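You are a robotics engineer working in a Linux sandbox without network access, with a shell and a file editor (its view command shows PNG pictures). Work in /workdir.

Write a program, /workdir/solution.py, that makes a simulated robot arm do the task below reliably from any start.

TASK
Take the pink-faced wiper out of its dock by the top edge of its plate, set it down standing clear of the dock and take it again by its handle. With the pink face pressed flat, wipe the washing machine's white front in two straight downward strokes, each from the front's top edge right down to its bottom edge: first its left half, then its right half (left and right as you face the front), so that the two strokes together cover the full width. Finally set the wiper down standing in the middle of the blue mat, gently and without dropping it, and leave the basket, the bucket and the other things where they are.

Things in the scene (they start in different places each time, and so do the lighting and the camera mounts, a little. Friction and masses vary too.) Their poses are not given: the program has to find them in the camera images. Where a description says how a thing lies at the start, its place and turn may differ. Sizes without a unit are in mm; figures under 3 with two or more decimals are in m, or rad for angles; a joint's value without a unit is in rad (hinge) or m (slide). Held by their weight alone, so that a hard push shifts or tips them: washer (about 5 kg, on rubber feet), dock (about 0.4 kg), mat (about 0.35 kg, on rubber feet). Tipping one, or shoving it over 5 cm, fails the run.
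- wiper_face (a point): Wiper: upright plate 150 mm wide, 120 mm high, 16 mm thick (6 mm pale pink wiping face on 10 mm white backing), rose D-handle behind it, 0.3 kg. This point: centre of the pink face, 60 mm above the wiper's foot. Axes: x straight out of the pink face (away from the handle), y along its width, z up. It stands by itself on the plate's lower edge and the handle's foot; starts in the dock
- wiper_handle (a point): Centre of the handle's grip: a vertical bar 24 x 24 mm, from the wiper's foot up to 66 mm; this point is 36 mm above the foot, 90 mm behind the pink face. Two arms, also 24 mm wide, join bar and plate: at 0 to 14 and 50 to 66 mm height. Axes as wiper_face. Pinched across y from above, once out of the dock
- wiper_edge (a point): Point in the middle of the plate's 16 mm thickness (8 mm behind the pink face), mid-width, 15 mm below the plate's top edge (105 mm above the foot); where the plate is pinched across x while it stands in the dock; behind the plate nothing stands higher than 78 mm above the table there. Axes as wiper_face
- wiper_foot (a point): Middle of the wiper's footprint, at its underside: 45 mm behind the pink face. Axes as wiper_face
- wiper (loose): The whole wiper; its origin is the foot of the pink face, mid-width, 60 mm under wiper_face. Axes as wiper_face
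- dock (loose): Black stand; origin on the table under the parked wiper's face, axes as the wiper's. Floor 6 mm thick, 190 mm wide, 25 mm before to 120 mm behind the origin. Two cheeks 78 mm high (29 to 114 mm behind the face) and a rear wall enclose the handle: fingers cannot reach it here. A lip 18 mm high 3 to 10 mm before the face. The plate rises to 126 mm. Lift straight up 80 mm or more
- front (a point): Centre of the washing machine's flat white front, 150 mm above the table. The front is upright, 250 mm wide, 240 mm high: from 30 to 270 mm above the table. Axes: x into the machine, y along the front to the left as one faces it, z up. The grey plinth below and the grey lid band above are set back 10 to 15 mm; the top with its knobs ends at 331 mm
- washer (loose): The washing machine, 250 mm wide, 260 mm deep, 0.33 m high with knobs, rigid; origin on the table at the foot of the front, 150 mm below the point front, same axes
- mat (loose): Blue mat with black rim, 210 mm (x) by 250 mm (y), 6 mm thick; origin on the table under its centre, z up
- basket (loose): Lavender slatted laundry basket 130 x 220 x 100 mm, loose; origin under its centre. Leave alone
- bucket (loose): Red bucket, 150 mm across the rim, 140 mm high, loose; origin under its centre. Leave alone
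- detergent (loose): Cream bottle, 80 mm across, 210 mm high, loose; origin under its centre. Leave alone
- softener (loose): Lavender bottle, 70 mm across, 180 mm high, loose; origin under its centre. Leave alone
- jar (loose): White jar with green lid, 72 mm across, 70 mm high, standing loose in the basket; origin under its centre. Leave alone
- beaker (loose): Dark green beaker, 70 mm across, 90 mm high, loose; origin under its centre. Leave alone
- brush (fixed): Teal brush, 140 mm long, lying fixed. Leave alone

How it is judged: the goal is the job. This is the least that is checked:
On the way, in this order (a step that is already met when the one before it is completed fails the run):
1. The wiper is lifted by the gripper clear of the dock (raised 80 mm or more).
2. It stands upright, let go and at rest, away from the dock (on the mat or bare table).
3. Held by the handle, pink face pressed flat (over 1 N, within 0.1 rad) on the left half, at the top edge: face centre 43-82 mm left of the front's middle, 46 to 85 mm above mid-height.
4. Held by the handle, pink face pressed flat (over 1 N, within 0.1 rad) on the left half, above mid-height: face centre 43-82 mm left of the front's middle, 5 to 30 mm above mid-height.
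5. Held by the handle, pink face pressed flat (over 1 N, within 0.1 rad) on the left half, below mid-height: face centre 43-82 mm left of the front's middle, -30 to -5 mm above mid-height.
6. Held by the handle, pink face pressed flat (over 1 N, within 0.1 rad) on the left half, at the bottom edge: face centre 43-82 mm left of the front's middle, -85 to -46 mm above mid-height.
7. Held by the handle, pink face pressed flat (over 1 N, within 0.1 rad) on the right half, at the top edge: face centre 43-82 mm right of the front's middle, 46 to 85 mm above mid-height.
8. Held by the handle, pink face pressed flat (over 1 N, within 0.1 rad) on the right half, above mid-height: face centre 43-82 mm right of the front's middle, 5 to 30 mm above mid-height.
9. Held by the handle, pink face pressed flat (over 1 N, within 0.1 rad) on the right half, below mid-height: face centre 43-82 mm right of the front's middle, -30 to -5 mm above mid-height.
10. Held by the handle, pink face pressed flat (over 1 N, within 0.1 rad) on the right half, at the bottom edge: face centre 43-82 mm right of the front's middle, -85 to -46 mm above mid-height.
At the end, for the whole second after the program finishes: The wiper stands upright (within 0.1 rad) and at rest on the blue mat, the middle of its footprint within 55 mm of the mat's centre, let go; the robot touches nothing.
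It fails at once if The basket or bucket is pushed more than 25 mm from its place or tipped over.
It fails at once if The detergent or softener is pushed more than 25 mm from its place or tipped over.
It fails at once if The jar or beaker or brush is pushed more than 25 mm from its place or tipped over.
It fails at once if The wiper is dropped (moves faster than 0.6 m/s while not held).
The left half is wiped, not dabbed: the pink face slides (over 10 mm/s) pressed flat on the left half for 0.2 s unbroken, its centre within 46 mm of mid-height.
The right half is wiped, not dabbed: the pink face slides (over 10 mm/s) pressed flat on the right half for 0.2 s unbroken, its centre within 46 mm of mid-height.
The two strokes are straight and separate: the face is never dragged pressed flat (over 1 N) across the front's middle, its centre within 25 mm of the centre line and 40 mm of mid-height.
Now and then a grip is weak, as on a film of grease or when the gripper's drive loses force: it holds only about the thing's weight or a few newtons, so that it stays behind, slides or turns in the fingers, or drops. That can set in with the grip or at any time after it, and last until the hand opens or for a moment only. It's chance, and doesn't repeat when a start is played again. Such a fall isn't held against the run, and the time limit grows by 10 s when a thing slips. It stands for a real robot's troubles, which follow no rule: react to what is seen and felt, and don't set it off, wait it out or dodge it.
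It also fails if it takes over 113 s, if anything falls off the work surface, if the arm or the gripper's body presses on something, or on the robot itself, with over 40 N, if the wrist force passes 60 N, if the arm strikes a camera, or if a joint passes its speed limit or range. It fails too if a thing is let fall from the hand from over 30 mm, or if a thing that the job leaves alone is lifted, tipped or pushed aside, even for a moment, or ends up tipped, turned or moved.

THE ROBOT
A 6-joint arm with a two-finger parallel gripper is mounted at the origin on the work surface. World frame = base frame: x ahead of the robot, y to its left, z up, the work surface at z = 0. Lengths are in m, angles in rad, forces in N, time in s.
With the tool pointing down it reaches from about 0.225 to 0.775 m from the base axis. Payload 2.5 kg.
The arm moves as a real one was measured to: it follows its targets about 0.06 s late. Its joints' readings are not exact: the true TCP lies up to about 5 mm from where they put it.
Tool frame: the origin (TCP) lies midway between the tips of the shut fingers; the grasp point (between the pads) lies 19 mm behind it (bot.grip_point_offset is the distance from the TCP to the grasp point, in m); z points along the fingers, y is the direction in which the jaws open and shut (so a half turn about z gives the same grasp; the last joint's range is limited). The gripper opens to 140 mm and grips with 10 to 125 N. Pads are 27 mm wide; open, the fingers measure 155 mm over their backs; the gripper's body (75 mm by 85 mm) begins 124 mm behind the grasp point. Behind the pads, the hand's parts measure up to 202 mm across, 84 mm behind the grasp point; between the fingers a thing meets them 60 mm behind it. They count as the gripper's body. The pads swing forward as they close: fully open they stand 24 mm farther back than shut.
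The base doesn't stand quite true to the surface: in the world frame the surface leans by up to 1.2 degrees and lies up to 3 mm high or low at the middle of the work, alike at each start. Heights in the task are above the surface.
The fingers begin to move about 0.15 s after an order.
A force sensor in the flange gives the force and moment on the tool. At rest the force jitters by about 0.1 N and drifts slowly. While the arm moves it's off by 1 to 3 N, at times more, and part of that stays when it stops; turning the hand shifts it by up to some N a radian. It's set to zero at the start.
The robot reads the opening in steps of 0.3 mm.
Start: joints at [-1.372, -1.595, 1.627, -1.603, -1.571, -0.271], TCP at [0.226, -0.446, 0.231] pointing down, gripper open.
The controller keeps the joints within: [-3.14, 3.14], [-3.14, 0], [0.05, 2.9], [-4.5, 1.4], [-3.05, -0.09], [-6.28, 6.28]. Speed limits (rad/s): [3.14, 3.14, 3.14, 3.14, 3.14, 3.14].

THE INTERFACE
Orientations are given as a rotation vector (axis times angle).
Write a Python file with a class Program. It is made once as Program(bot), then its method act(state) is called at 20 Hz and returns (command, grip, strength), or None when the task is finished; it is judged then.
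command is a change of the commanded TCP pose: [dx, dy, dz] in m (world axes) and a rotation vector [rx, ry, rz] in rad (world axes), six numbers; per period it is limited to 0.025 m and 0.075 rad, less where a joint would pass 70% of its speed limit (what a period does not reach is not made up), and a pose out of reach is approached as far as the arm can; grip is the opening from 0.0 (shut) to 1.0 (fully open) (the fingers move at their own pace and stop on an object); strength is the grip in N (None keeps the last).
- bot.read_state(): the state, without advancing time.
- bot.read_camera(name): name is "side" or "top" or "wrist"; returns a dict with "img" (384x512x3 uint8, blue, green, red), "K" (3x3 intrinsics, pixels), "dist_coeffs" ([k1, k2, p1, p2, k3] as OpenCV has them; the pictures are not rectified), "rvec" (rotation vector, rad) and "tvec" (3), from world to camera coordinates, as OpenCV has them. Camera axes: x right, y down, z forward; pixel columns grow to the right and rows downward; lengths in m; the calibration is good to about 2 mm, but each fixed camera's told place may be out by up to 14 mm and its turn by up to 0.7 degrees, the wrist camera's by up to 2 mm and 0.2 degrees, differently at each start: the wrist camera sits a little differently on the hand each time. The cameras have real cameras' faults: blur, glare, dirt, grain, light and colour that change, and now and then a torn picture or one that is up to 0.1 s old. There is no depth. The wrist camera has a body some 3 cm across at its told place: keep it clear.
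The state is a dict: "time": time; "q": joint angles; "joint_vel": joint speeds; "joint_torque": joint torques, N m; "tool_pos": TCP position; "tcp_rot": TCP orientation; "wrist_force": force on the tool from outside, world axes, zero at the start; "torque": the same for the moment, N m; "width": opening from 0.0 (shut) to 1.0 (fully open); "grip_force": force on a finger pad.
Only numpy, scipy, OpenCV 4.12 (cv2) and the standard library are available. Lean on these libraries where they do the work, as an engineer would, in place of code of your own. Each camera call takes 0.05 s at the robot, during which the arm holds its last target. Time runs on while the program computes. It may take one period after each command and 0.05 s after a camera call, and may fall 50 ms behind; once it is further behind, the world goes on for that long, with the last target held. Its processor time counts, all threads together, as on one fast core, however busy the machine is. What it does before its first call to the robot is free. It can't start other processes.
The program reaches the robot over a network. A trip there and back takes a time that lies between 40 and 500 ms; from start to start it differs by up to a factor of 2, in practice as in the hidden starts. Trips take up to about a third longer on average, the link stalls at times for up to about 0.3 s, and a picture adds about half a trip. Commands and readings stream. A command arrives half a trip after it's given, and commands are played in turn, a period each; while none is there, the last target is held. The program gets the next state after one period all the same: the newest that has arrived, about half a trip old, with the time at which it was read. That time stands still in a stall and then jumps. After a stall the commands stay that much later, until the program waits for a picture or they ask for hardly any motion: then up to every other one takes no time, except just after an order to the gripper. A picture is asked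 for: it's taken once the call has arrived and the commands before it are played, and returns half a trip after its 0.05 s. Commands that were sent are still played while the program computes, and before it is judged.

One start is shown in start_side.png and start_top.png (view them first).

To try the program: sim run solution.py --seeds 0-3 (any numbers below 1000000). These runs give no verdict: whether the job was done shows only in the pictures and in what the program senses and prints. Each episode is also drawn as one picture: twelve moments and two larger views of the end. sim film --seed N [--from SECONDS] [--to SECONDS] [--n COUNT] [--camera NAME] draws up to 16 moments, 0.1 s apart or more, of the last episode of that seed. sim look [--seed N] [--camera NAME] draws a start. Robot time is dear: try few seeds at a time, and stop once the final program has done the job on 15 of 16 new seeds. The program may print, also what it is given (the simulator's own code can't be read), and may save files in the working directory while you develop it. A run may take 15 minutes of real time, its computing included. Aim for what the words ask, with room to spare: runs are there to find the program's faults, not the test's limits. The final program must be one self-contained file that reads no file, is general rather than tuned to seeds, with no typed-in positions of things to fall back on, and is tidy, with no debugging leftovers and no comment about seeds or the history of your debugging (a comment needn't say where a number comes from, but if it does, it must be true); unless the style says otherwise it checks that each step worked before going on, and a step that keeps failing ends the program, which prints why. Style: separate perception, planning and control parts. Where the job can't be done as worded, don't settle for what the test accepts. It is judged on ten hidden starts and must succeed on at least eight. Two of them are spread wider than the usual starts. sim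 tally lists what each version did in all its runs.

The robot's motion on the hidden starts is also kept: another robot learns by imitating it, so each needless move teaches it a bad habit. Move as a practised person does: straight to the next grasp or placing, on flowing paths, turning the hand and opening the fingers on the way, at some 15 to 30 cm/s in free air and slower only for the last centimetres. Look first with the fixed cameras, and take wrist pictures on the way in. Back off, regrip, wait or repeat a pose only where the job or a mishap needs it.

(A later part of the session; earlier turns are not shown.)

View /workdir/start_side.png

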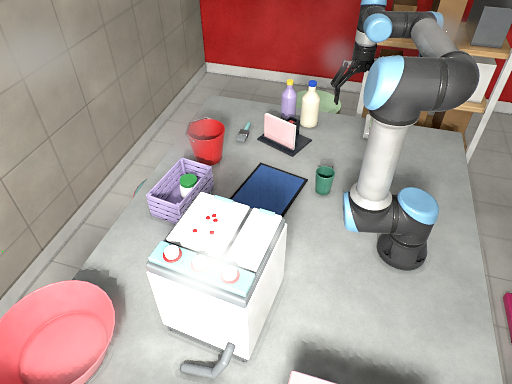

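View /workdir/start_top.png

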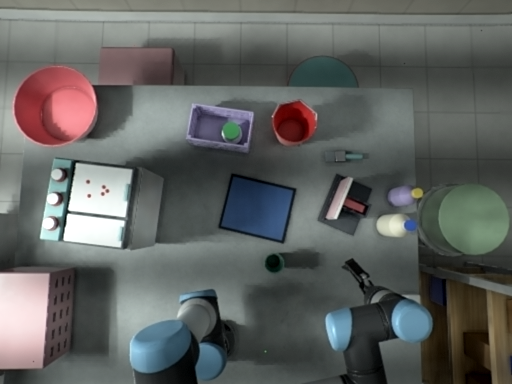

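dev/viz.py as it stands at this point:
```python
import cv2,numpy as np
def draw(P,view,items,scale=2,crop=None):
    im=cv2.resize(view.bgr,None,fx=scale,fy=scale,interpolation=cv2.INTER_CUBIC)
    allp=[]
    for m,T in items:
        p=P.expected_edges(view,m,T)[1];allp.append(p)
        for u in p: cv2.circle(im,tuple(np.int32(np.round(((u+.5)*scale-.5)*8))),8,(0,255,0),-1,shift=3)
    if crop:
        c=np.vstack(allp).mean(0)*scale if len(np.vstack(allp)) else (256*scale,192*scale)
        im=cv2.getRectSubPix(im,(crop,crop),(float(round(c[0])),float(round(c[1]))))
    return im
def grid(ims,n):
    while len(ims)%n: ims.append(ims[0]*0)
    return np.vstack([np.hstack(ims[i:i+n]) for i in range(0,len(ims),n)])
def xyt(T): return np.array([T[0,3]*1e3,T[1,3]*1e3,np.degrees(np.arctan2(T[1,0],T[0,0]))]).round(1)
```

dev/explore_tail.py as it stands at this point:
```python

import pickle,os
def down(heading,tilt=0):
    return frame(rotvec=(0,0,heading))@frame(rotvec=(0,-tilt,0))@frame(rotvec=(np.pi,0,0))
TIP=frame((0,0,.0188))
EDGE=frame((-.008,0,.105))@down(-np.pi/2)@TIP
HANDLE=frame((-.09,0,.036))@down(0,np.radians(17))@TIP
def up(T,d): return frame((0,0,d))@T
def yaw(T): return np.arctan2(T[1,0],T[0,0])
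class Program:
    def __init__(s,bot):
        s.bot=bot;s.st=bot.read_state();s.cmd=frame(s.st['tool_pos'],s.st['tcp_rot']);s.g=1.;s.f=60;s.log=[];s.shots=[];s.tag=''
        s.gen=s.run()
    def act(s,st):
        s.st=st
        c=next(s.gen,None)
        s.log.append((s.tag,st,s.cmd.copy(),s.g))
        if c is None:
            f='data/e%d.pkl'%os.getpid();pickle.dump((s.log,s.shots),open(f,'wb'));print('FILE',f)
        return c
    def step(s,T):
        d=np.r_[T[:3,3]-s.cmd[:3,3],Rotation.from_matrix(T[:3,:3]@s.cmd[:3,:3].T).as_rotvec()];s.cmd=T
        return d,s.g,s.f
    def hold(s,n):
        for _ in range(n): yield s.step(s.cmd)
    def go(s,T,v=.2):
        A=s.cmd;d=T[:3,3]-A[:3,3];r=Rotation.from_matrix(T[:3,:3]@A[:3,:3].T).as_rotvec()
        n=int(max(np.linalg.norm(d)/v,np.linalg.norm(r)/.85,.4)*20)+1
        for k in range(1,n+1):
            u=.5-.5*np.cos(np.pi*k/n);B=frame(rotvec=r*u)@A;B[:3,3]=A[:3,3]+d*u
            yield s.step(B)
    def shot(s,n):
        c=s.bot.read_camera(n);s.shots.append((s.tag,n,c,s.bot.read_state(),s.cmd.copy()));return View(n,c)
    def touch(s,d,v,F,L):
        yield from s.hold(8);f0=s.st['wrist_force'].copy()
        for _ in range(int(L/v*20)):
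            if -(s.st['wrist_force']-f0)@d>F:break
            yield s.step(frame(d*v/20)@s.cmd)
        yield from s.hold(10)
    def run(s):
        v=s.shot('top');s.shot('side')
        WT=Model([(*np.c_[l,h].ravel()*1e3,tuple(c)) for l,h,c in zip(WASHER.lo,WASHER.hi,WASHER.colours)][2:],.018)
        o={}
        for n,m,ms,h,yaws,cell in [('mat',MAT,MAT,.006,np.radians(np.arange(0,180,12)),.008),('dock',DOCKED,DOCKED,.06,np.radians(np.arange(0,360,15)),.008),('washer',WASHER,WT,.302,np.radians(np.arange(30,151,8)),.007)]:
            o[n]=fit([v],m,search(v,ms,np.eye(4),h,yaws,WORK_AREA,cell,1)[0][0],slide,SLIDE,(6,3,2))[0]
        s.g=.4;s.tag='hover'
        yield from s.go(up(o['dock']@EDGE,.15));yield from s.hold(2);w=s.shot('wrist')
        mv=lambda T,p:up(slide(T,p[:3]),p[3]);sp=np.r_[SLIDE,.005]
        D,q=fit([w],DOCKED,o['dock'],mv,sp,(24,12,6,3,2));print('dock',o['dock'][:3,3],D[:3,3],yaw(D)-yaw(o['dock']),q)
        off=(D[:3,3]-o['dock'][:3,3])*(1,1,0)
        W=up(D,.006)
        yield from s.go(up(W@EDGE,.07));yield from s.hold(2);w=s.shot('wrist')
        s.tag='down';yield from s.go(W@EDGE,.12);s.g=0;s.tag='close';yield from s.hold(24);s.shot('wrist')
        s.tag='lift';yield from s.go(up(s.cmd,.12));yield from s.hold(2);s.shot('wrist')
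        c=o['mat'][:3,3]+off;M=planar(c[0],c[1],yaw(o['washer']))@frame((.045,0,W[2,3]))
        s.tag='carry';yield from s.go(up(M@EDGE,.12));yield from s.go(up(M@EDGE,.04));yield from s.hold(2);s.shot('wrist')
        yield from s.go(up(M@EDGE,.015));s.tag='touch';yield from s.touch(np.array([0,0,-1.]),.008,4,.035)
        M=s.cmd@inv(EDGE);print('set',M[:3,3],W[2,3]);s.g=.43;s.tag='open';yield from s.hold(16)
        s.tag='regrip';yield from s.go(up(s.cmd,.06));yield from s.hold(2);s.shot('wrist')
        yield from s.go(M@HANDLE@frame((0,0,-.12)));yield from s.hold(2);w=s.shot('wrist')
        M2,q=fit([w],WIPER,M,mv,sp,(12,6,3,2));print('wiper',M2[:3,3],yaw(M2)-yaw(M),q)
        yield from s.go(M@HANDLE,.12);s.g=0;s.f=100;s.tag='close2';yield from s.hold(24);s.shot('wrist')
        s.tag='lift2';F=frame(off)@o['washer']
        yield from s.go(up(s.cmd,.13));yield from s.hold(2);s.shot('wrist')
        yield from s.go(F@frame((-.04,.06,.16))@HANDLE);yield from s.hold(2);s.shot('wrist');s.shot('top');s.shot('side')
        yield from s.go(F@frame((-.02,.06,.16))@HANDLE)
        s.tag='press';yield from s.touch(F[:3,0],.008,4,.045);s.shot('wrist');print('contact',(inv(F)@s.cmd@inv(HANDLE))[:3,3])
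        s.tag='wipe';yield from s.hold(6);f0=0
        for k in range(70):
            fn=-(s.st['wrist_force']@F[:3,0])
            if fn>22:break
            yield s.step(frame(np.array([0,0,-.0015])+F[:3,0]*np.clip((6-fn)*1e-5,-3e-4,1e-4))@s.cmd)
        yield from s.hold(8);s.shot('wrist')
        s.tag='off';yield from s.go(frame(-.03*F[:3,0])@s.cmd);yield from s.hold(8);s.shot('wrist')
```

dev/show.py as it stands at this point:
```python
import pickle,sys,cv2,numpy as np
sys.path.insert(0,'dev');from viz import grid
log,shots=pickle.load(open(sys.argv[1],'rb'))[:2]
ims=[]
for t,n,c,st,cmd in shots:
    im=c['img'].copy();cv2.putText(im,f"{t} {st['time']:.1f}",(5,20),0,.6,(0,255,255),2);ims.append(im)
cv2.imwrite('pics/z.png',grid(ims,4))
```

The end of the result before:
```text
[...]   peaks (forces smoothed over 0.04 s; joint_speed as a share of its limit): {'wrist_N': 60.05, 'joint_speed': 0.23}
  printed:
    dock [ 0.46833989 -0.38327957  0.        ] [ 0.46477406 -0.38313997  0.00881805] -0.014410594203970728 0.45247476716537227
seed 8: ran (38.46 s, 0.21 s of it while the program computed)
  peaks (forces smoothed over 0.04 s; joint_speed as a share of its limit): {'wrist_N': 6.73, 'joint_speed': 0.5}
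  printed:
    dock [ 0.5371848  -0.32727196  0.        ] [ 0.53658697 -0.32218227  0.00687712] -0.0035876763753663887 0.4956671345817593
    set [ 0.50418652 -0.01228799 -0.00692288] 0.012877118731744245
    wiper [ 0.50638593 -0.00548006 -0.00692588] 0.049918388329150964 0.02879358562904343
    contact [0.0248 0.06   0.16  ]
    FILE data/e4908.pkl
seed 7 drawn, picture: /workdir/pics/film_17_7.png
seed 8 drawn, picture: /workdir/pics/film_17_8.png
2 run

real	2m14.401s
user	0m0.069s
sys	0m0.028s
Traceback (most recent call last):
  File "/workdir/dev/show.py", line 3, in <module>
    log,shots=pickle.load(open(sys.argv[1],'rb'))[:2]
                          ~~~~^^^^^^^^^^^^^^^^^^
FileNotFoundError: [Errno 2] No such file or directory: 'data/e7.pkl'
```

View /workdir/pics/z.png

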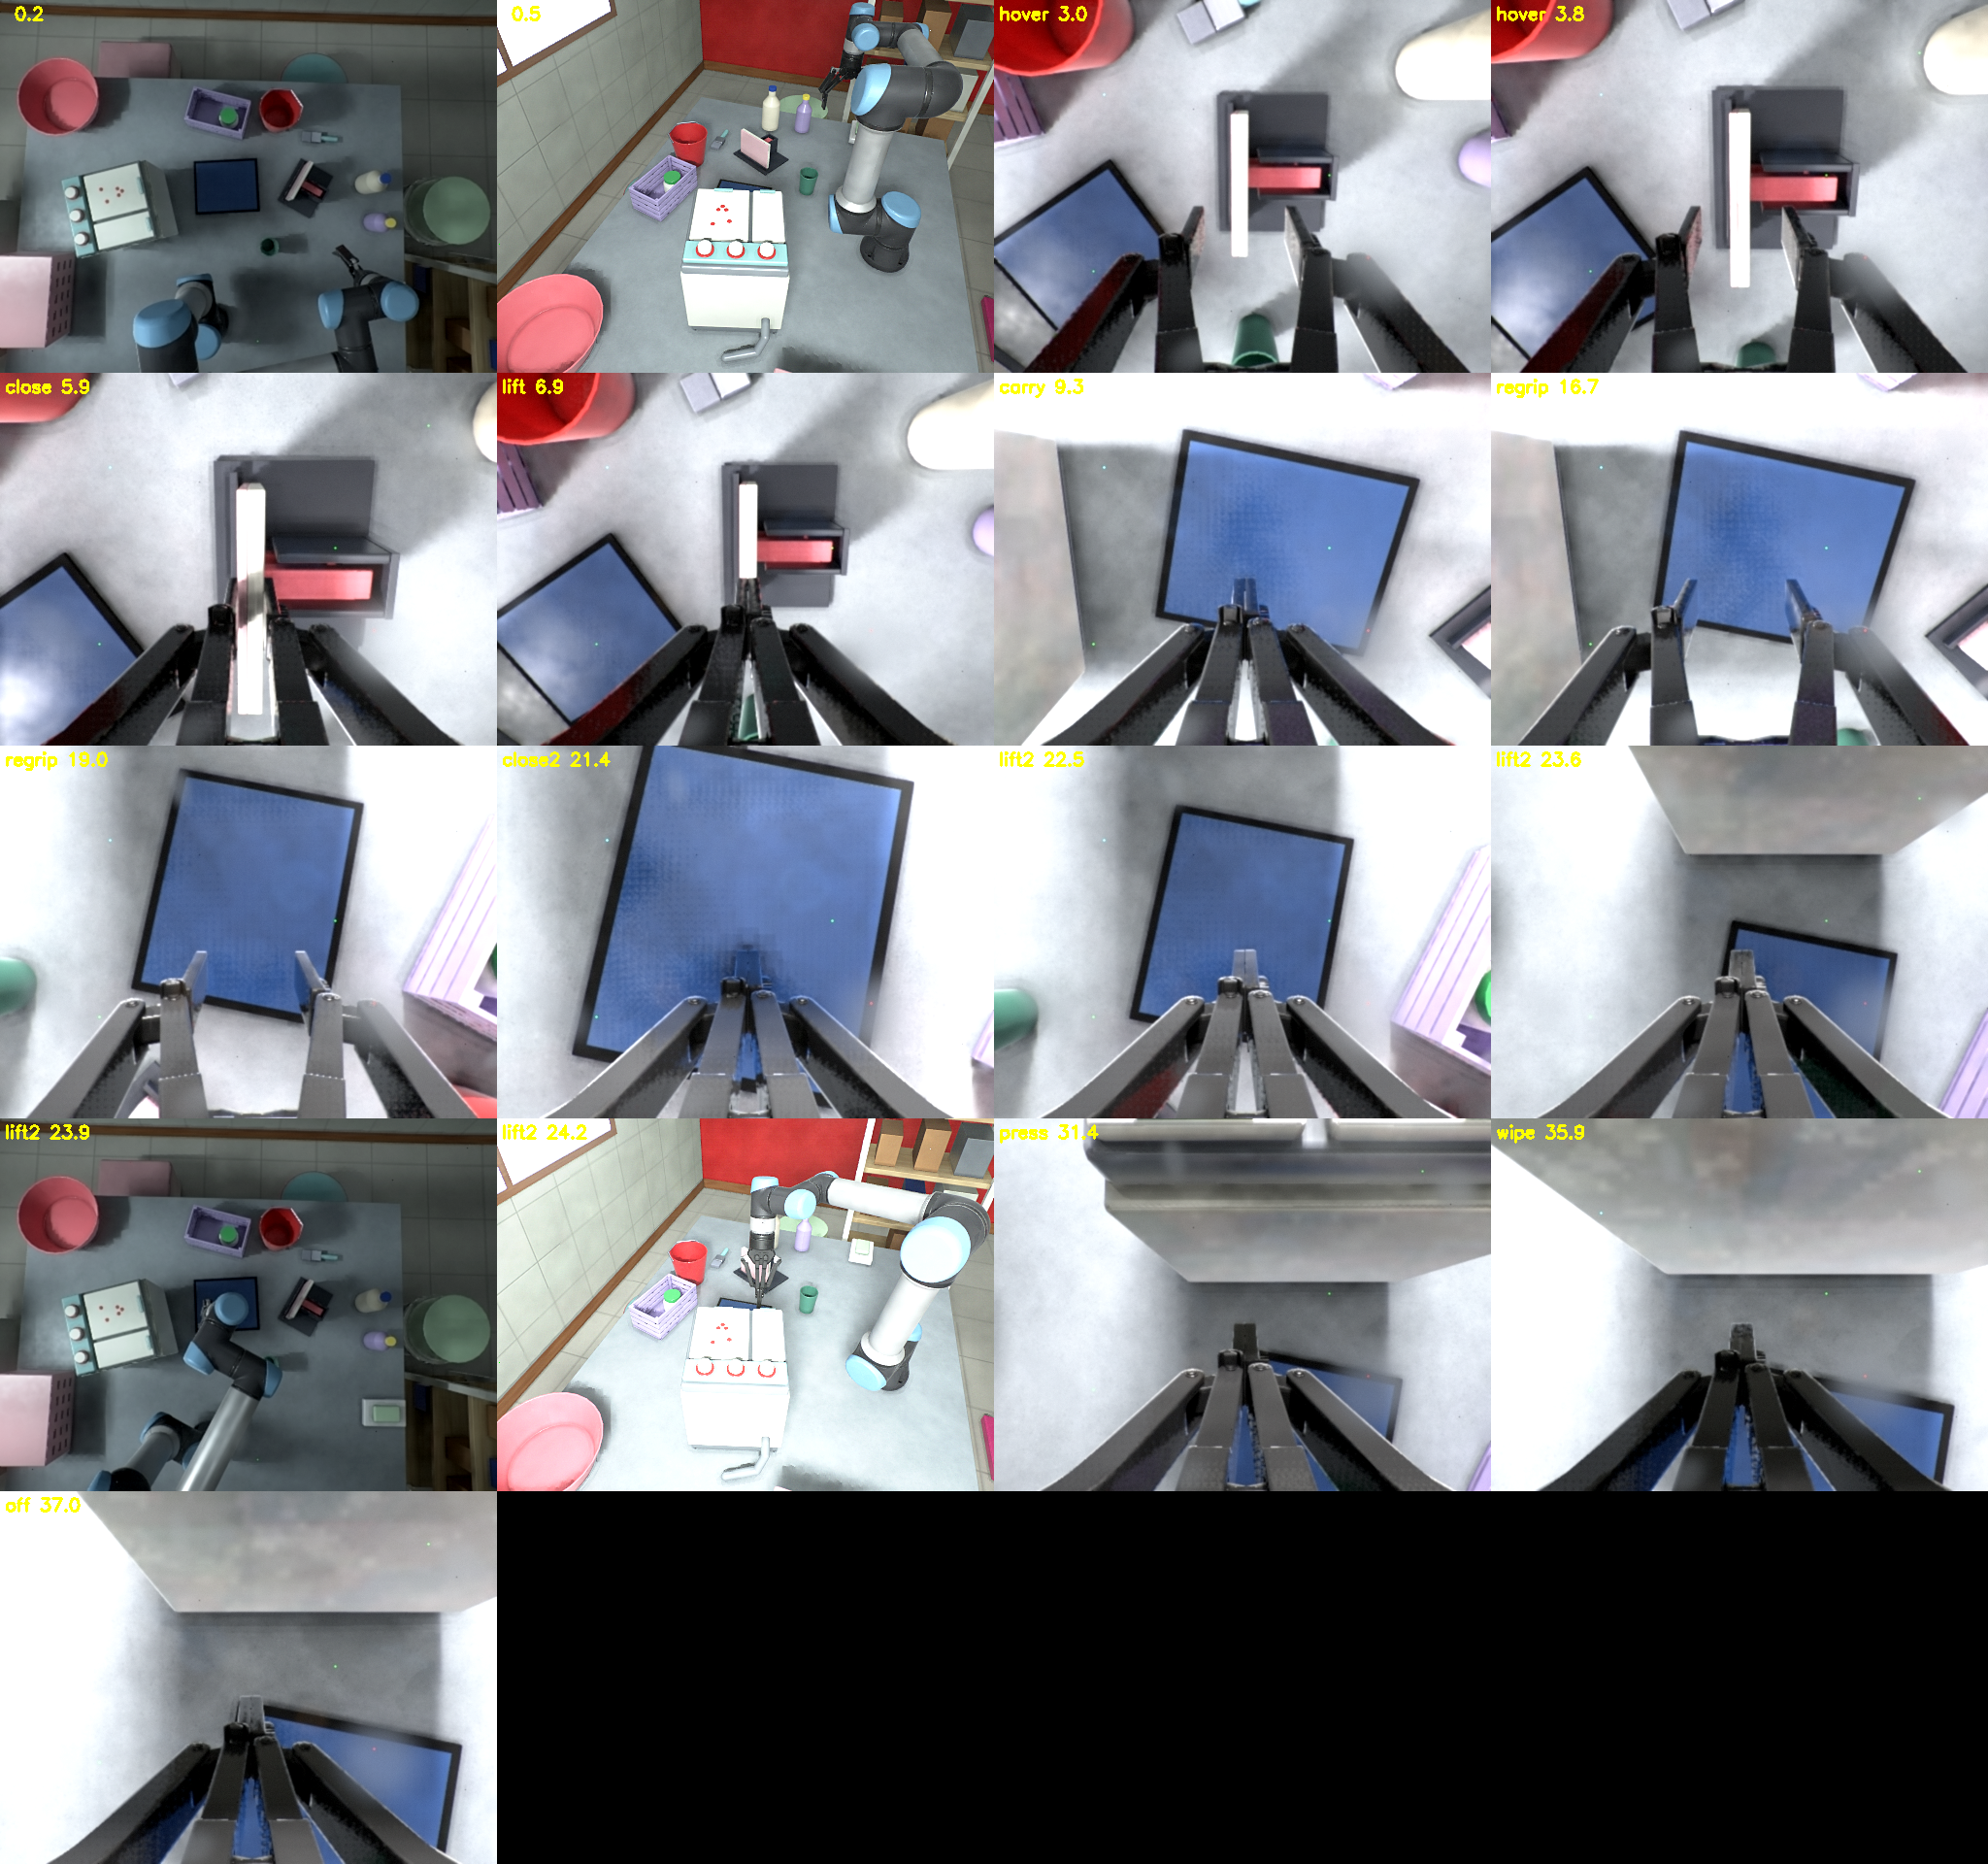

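```bash
cd /workdir; cat > dev/lg.py <<'E'
import pickle,numpy as np,sys
np.set_printoptions(precision=2,suppress=True,linewidth=200)
log=pickle.load(open(sys.argv[1],'rb'))[0]
a,b,k=float(sys.argv[2]),float(sys.argv[3]),int(sys.argv[4])
for i,(t,st,c,g) in enumerate(log):
    if i%k==0 and a<=st['time']<=b: print(i,t,'%.2f'%st['time'],(c[:3,3]*1e3).round(1),((st['tool_pos']-c[:3,3])*1e3).round(1),st['wrist_force'].round(1),st['torque'],'%.1f %.1f'%(st['width']*140,st['grip_force']))
E
python3 dev/lg.py data/e8.pkl 4.6 8 1; sim film --seed 7 --from 4 --to 13.6 --n 12 --camera wrist
```

```text
63 close 4.62 [ 532.7 -329.2   99.1] [-0.2  0.2 -0.3] [ 2.6 -0.  -0.1] [ 0.01 -0.01 -0.04] 55.9 0.0
64 close 4.68 [ 532.7 -329.2   99.1] [-0.1  0.1 -0.2] [ 2.8 -0.1  0.2] [ 0.01 -0.01 -0.04] 55.9 0.0
65 close 4.73 [ 532.7 -329.2   99.1] [-0.   0.  -0.1] [ 3.  -0.1  0. ] [ 0.   -0.   -0.05] 48.2 0.0
66 close 4.79 [ 532.7 -329.2   99.1] [-0.  0. -0.] [ 2.7 -0.   0.3] [-0.01 -0.01 -0.04] 33.7 0.0
67 close 4.82 [ 532.7 -329.2   99.1] [-0.  0. -0.] [2.7 0.4 0.3] [-0.   -0.02 -0.04] 27.4 0.0
68 close 4.87 [ 532.7 -329.2   99.1] [0.1 0.1 0. ] [-2.9 -4.4 17.6] [-1.69  1.95 -0.01] 15.1 17.9
69 close 4.92 [ 532.7 -329.2   99.1] [ 0.2 -0.1  0.3] [3.9 0.2 3.3] [-0.1  -0.06 -0.06] 13.7 60.3
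70 close 4.97 [ 532.7 -329.2   99.1] [ 0.2 -0.1  0.3] [3.9 0.4 3.5] [-0.04  0.01 -0.07] 13.7 60.3
71 close 5.04 [ 532.7 -329.2   99.1] [ 0.2 -0.1  0.3] [ 3.8 -0.1  3.5] [-0.05  0.02 -0.07] 13.7 60.3
72 close 5.07 [ 532.7 -329.2   99.1] [ 0.2 -0.1  0.3] [4.  0.1 3.4] [-0.08 -0.03 -0.06] 13.7 60.3
73 close 5.14 [ 532.7 -329.2   99.1] [ 0.1 -0.2  0.3] [ 3.9 -0.2  2.8] [-0.19 -0.   -0.03] 14.5 35.8
74 close 5.17 [ 532.7 -329.2   99.1] [ 0.1 -0.2  0.3] [ 3.6 -0.3  2.4] [-0.32  0.07 -0.02] 14.8 28.6
75 close 5.21 [ 532.7 -329.2   99.1] [ 0.1 -0.2  0.3] [ 3.6 -0.6  2.5] [-0.31  0.09 -0.04] 15.1 25.2
76 close 5.28 [ 532.7 -329.2   99.1] [ 0.1 -0.2  0.2] [ 3.8 -0.2  2.6] [-0.3   0.09 -0.05] 15.1 24.5
77 close 5.33 [ 532.7 -329.2   99.1] [ 0.1 -0.2  0.2] [ 3.6 -0.3  2.8] [-0.32  0.1  -0.03] 15.1 24.4
78 close 5.39 [ 532.7 -329.2   99.1] [ 0.1 -0.2  0.2] [ 3.5 -0.   2.5] [-0.31  0.09 -0.02] 15.1 24.4
79 close 5.41 [ 532.7 -329.2   99.1] [ 0.1 -0.2  0.2] [ 3.9 -0.1  3. ] [-0.31  0.08 -0.04] 15.1 24.4
80 close 5.47 [ 532.7 -329.2   99.1] [ 0.1 -0.2  0.2] [ 3.8 -0.6  2.6] [-0.31  0.09 -0.03] 15.1 24.4
81 close 5.54 [ 532.7 -329.2   99.1] [ 0.1 -0.2  0.3] [ 3.6 -0.6  2.7] [-0.31  0.08 -0.03] 15.1 24.4
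82 lift 5.59 [ 532.7 -329.2  100.8] [ 0.1 -0.2 -1.5] [ 3.8 -0.2  2.5] [-0.31  0.08 -0.04] 15.1 24.4
83 lift 5.90 [ 532.7 -329.2  105.9] [ 0.1 -0.2 -6.6] [3.9 0.2 3. ] [-0.31  0.1  -0.03] 15.1 24.4
84 lift 5.96 [ 532.7 -329.2  114.2] [  0.1  -0.2 -14.8] [ 3.8 -0.4  2.8] [-0.31  0.09 -0.04] 15.1 24.4
85 lift 6.01 [ 532.7 -329.2  125. ] [  0.1  -0.2 -25.7] [ 4.  -0.6  2.5] [-0.35  0.07 -0.04] 15.1 24.5
86 lift 6.06 [ 532.7 -329.2  137.8] [ -0.1  -0.1 -37.9] [ 3.1 -2.  -1.8] [-0.36  0.12 -0.03] 15.1 24.5
87 lift 6.11 [ 532.7 -329.2  151.8] [ -0.3   0.2 -49.9] [ 3.4 -1.6 -3.1] [-0.04  0.01 -0.05] 15.1 23.7
88 lift 6.16 [ 532.7 -329.2  166.3] [ -0.5   0.4 -59. ] [ 3.8 -0.2 -3.5] [-0.12  0.03 -0.04] 15.1 20.7
89 lift 6.20 [ 532.7 -329.2  180.4] [ -0.4   0.4 -66. ] [ 3.5  1.2 -2.2] [ 0.05 -0.05 -0.06] 15.1 17.7
90 lift 6.24 [ 532.7 -329.2  193.2] [  0.    0.  -71.4] [3.3 0.8 3.9] [ 0.04 -0.1  -0.05] 15.1 14.3
91 lift 6.31 [ 532.7 -329.2  204. ] [ -0.3   0.2 -71.8] [ 3.7  2.5 -3.4] [ 0.18 -0.03 -0.05] 4.9 0.0
92 lift 6.35 [ 532.7 -329.2  212.2] [ -0.3   0.3 -69.6] [ 4.9  1.5 -2.3] [-0.01 -0.01 -0.05] 0.3 0.0
93 lift 6.39 [ 532.7 -329.2  217.3] [ -0.1   0.1 -62.9] [ 3.2 -0.2 -0.5] [-0.01 -0.01 -0.05] 0.0 0.0
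94 lift 6.42 [ 532.7 -329.2  219.1] [ -0.    0.  -57.3] [ 3.2 -1.3 -0.1] [-0.01 -0.01 -0.03] 0.0 0.0
95 lift 6.51 [ 532.7 -329.2  219.1] [  0.1  -0.1 -31.8] [ 3.8 -1.5  0.9] [-0.01 -0.   -0.04] 0.0 0.0
96 lift 6.54 [ 532.7 -329.2  219.1] [  0.2  -0.2 -23.6] [ 3.  -1.6 -0. ] [-0.01 -0.01 -0.04] 0.0 0.0
97 carry 6.60 [ 532.7 -328.4  219.1] [  0.3  -1.  -11.8] [ 3.8 -0.5  1.1] [-0.02 -0.02 -0.04] 0.0 0.0
98 carry 6.92 [ 532.5 -326.2  219.1] [ 0.2 -3.   0. ] [ 4.  -0.3 -0.6] [-0.01 -0.02 -0.07] 0.0 0.0
99 carry 6.97 [ 532.2 -322.5  219.1] [ 0.6 -6.7  0. ] [ 4.3 -0.4 -0.5] [-0.02 -0.01 -0.05] 0.0 0.0
100 carry 7.03 [ 531.7 -317.4  219.1] [  1.  -11.8  -0. ] [ 4.2 -0.4 -0.7] [-0.02 -0.03 -0.06] 0.0 0.0
101 carry 7.08 [ 531.2 -310.9  219.1] [  1.5 -18.1  -0. ] [ 4.1 -0.5 -1.1] [-0.07 -0.01 -0.06] 0.0 0.0
102 carry 7.14 [ 530.5 -303.1  219.1] [  2.1 -24.9  -0. ] [ 3.7 -1.  -0.1] [-0.11 -0.02 -0.06] 0.0 0.0
103 carry 7.17 [ 529.7 -294.1  219.1] [  2.7 -32.7  -0.2] [ 3.2 -1.9  0.4] [-0.14 -0.01 -0.04] 0.0 0.0
104 carry 7.23 [ 528.9 -283.9  219.1] [  3.3 -39.   -0.1] [ 2.7 -2.  -1.5] [-0.13 -0.03 -0.04] 0.0 0.0
105 carry 7.28 [ 527.9 -272.7  219.1] [  3.9 -46.2  -0.2] [ 4.  -1.9 -1.5] [-0.15 -0.01 -0.04] 0.0 0.0
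106 carry 7.32 [ 526.9 -260.5  219.1] [  4.5 -53.5  -0.2] [ 5.  -2.1 -1.5] [-0.13 -0.02 -0.04] 0.0 0.0
107 carry 7.38 [ 525.7 -247.5  219.1] [  4.8 -56.6  -0.1] [ 3.1 -1.4 -2. ] [-0.12 -0.01 -0.06] 0.0 0.0
108 carry 7.44 [ 524.6 -233.8  219.1] [  5.1 -59.8  -0.1] [ 2.1 -1.4 -0.8] [-0.08 -0.04 -0.05] 0.0 0.0
109 carry 7.48 [ 523.3 -219.5  219.1] [  5.6 -65.7  -0.1] [3.1 0.3 1.7] [-0.09 -0.01 -0.05] 0.0 0.0
110 carry 7.54 [ 522.1 -204.8  219.1] [  5.7 -67.3  -0.1] [ 5.1 -1.   1.5] [-0.08 -0.02 -0.05] 0.0 0.0
111 carry 7.58 [ 520.8 -189.7  219.1] [  6.2 -72.2  -0.1] [ 3.9 -0.9  0.9] [-0.09 -0.02 -0.05] 0.0 0.0
112 carry 7.64 [ 519.5 -174.6  219.1] [  6.2 -72.2  -0.1] [ 3.5  0.5 -0.8] [-0.06 -0.03 -0.06] 0.0 0.0
113 carry 7.69 [ 518.2 -159.4  219.1] [  6.3 -73.6  -0. ] [ 3.9 -1.8 -0.3] [-0.06 -0.03 -0.05] 0.0 0.0
114 carry 7.72 [ 516.9 -144.4  219.1] [  7.  -81.6  -0. ] [3.2 1.1 0.1] [-0.05 -0.   -0.05] 0.0 0.0
115 carry 7.78 [ 515.7 -129.7  219.1] [  6.6 -76.8  -0. ] [5.9 1.3 1.5] [-0.03 -0.01 -0.06] 0.0 0.0
116 carry 7.83 [ 514.5 -115.4  219.1] [  6.8 -78.7  -0. ] [4.8 1.5 1.5] [-0.03 -0.02 -0.07] 0.0 0.0
117 carry 7.89 [ 513.3 -101.7  219.1] [  6.2 -72.2   0. ] [ 5.4  0.  -0.6] [-0.   -0.01 -0.05] 0.0 0.0
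118 carry 7.93 [512.2 -88.7 219.1] [  6.3 -72.6   0. ] [ 5.1 -1.4 -0.6] [ 0.   -0.01 -0.06] 0.0 0.0
119 carry 7.98 [511.1 -76.5 219.1] [  6.  -69.8   0. ] [6.5 1.2 1.1] [ 0.02 -0.02 -0.07] 0.0 0.0
picture: /workdir/pics/part_0_7.png
```

View /workdir/pics/part_0_7.png

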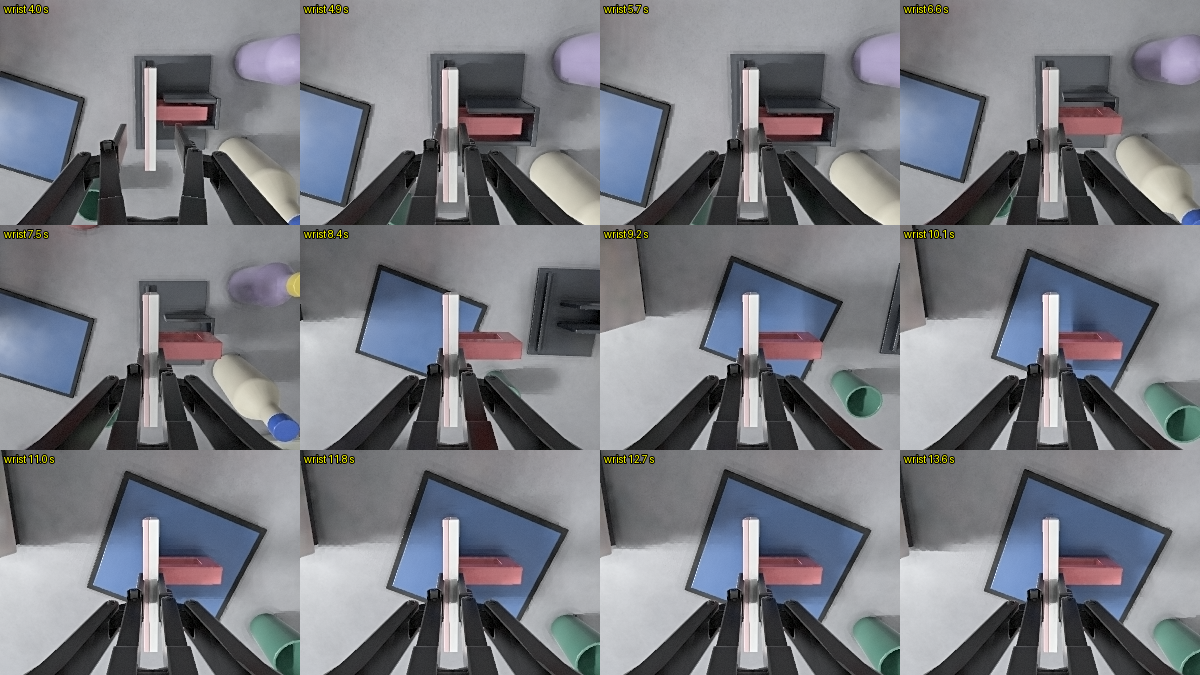

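```bash
cd /workdir; python3 - <<'E'
s=open('dev/explore_tail.py').read()
s=s.replace("""        if c is None:
            f='data/e%d.pkl'%os.getpid();pickle.dump((s.log,s.shots),open(f,'wb'));print('FILE',f)
""","""        pickle.dump(('log',s.log[-1]),s.fh);s.fh.flush()
""").replace("s.gen=s.run()","s.gen=s.run();f='data/e%d.pkl'%os.getpid();s.fh=open(f,'wb');print('FILE',f)")
s=s.replace("s.cmd.copy()));return View","s.cmd.copy()));pickle.dump(('shot',s.shots[-1]),s.fh);return View")
s=s.replace("yield from s.go(up(M@EDGE,.015));s.tag='touch';yield from s.touch(np.array([0,0,-1.]),.008,4,.035)","yield from s.go(up(M@EDGE,.003));s.f=12;s.tag='touch';yield from s.touch(np.array([0,0,-1.]),.006,4,.025)")
s=s.replace("s.touch(F[:3,0],.008,4,.045)","s.touch(F[:3,0],.004,3,.045)").replace("s.tag='press';","s.tag='press';yield from s.hold(8);fb=s.st['wrist_force'].copy();")
s=s.replace("fn=-(s.st['wrist_force']@F[:3,0])","fn=-((s.st['wrist_force']-fb)@F[:3,0])").replace("np.clip((6-fn)*1e-5,-3e-4,1e-4)","np.clip((7-fn)*1e-5,-3e-4,1e-4)").replace("if fn>22:break","if fn>30:break")
s=s.replace("        s.tag='lift';","        if s.st['grip_force']<50:\n            print('weak');s.g=.4;yield from s.hold(12);s.g=0;yield from s.hold(20)\n        s.tag='lift';")
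s=s.replace("yield from s.go(up(W@EDGE,.07));yield from s.hold(2);w=s.shot('wrist')","")
open('dev/explore_tail.py','w').write(s)
E
cat >> dev/viz.py <<'E'
def load(f):
    import pickle
    log,shots=[],[]
    with open(f,'rb') as h:
        try:
            while 1:
                k,v=pickle.load(h)
                if not isinstance(k,str): return k,v
                (log if k=='log' else shots).append(v)
        except Exception: pass
    return log,shots
E
sed -i "s/from viz import grid/from viz import */; s/pickle.load(open(sys.argv\[1\],'rb'))\[:2\]/load(sys.argv[1])/" dev/show.py
sed -i "s/^log=.*/sys.path.insert(0,'dev');from viz import *;log=load(sys.argv[1])[0]/" dev/lg.py
cat dev/perc.py dev/explore_tail.py > dev/explore.py; time sim run dev/explore.py --seeds 2-4 | tee dev/out.txt; awk '/^seed/{s=$2; sub(":","",s)} /FILE/{print "mv",$2,"data/e" s ".pkl"}' dev/out.txt | sh; python3 dev/show.py data/e3.pkl
```

View /workdir/pics/z.png

```text
seed 2: ran (37.77 s, 0.21 s of it while the program computed)
  peaks (forces smoothed over 0.04 s; joint_speed as a share of its limit): {'wrist_N': 25.22, 'joint_speed': 0.54}
  printed:
    FILE data/e7704.pkl
    dock [ 0.6145777  -0.26338812  0.        ] [ 0.60304162 -0.27014477  0.01033949] 0.006722449371863837 0.47530591411089074
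    set [ 0.43418792 -0.00085284  0.01663949] 0.016339493377923217
    wiper [ 0.43441655 -0.00274663  0.00786477] 0.0002784555635477748 0.6207932709724665
    contact [0.0024 0.06   0.16  ]
seed 3: ran (33.79 s, 0.18 s of it while the program computed)
  peaks (forces smoothed over 0.04 s; joint_speed as a share of its limit): {'wrist_N': 19.0, 'joint_speed': 0.5}
  printed:
    FILE data/e7705.pkl
    dock [ 0.43247122 -0.28532998  0.        ] [ 0.43303813 -0.2794103   0.00514832] -0.03640876891988554 0.5808964931673218
    set [ 0.56327366 -0.01513657  0.00964832] 0.011148322354528038
    wiper [ 0.56109716 -0.01602346  0.00793974] 0.0005365249924929039 0.8209803930969906
    contact [-0.0066  0.06    0.16  ]
seed 4: ran (38.5 s, 0.19 s of it while the program computed)
  peaks (forces smoothed over 0.04 s; joint_speed as a share of its limit): {'wrist_N': 13.34, 'joint_speed': 0.5}
  printed:
    FILE data/e7708.pkl
    dock [ 0.39136883 -0.26128852  0.        ] [ 3.97952062e-01 -2.72947644e-01 -1.19716830e-04] -0.0027601889377542044 0.45247946301453923
    set [ 0.61202012 -0.08790968  0.00588028] 0.005880283169755446
    wiper [ 0.60888469 -0.08784159  0.00842231] 0.002679955689895097 0.5635714989291658
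    contact [0.0174 0.06   0.16  ]
seed 2 drawn, picture: /workdir/pics/film_20_2.png
seed 3 drawn, picture: /workdir/pics/film_20_3.png
seed 4 drawn, picture: /workdir/pics/film_20_4.png
3 run

real	2m11.399s
user	0m0.068s
sys	0m0.027s
```

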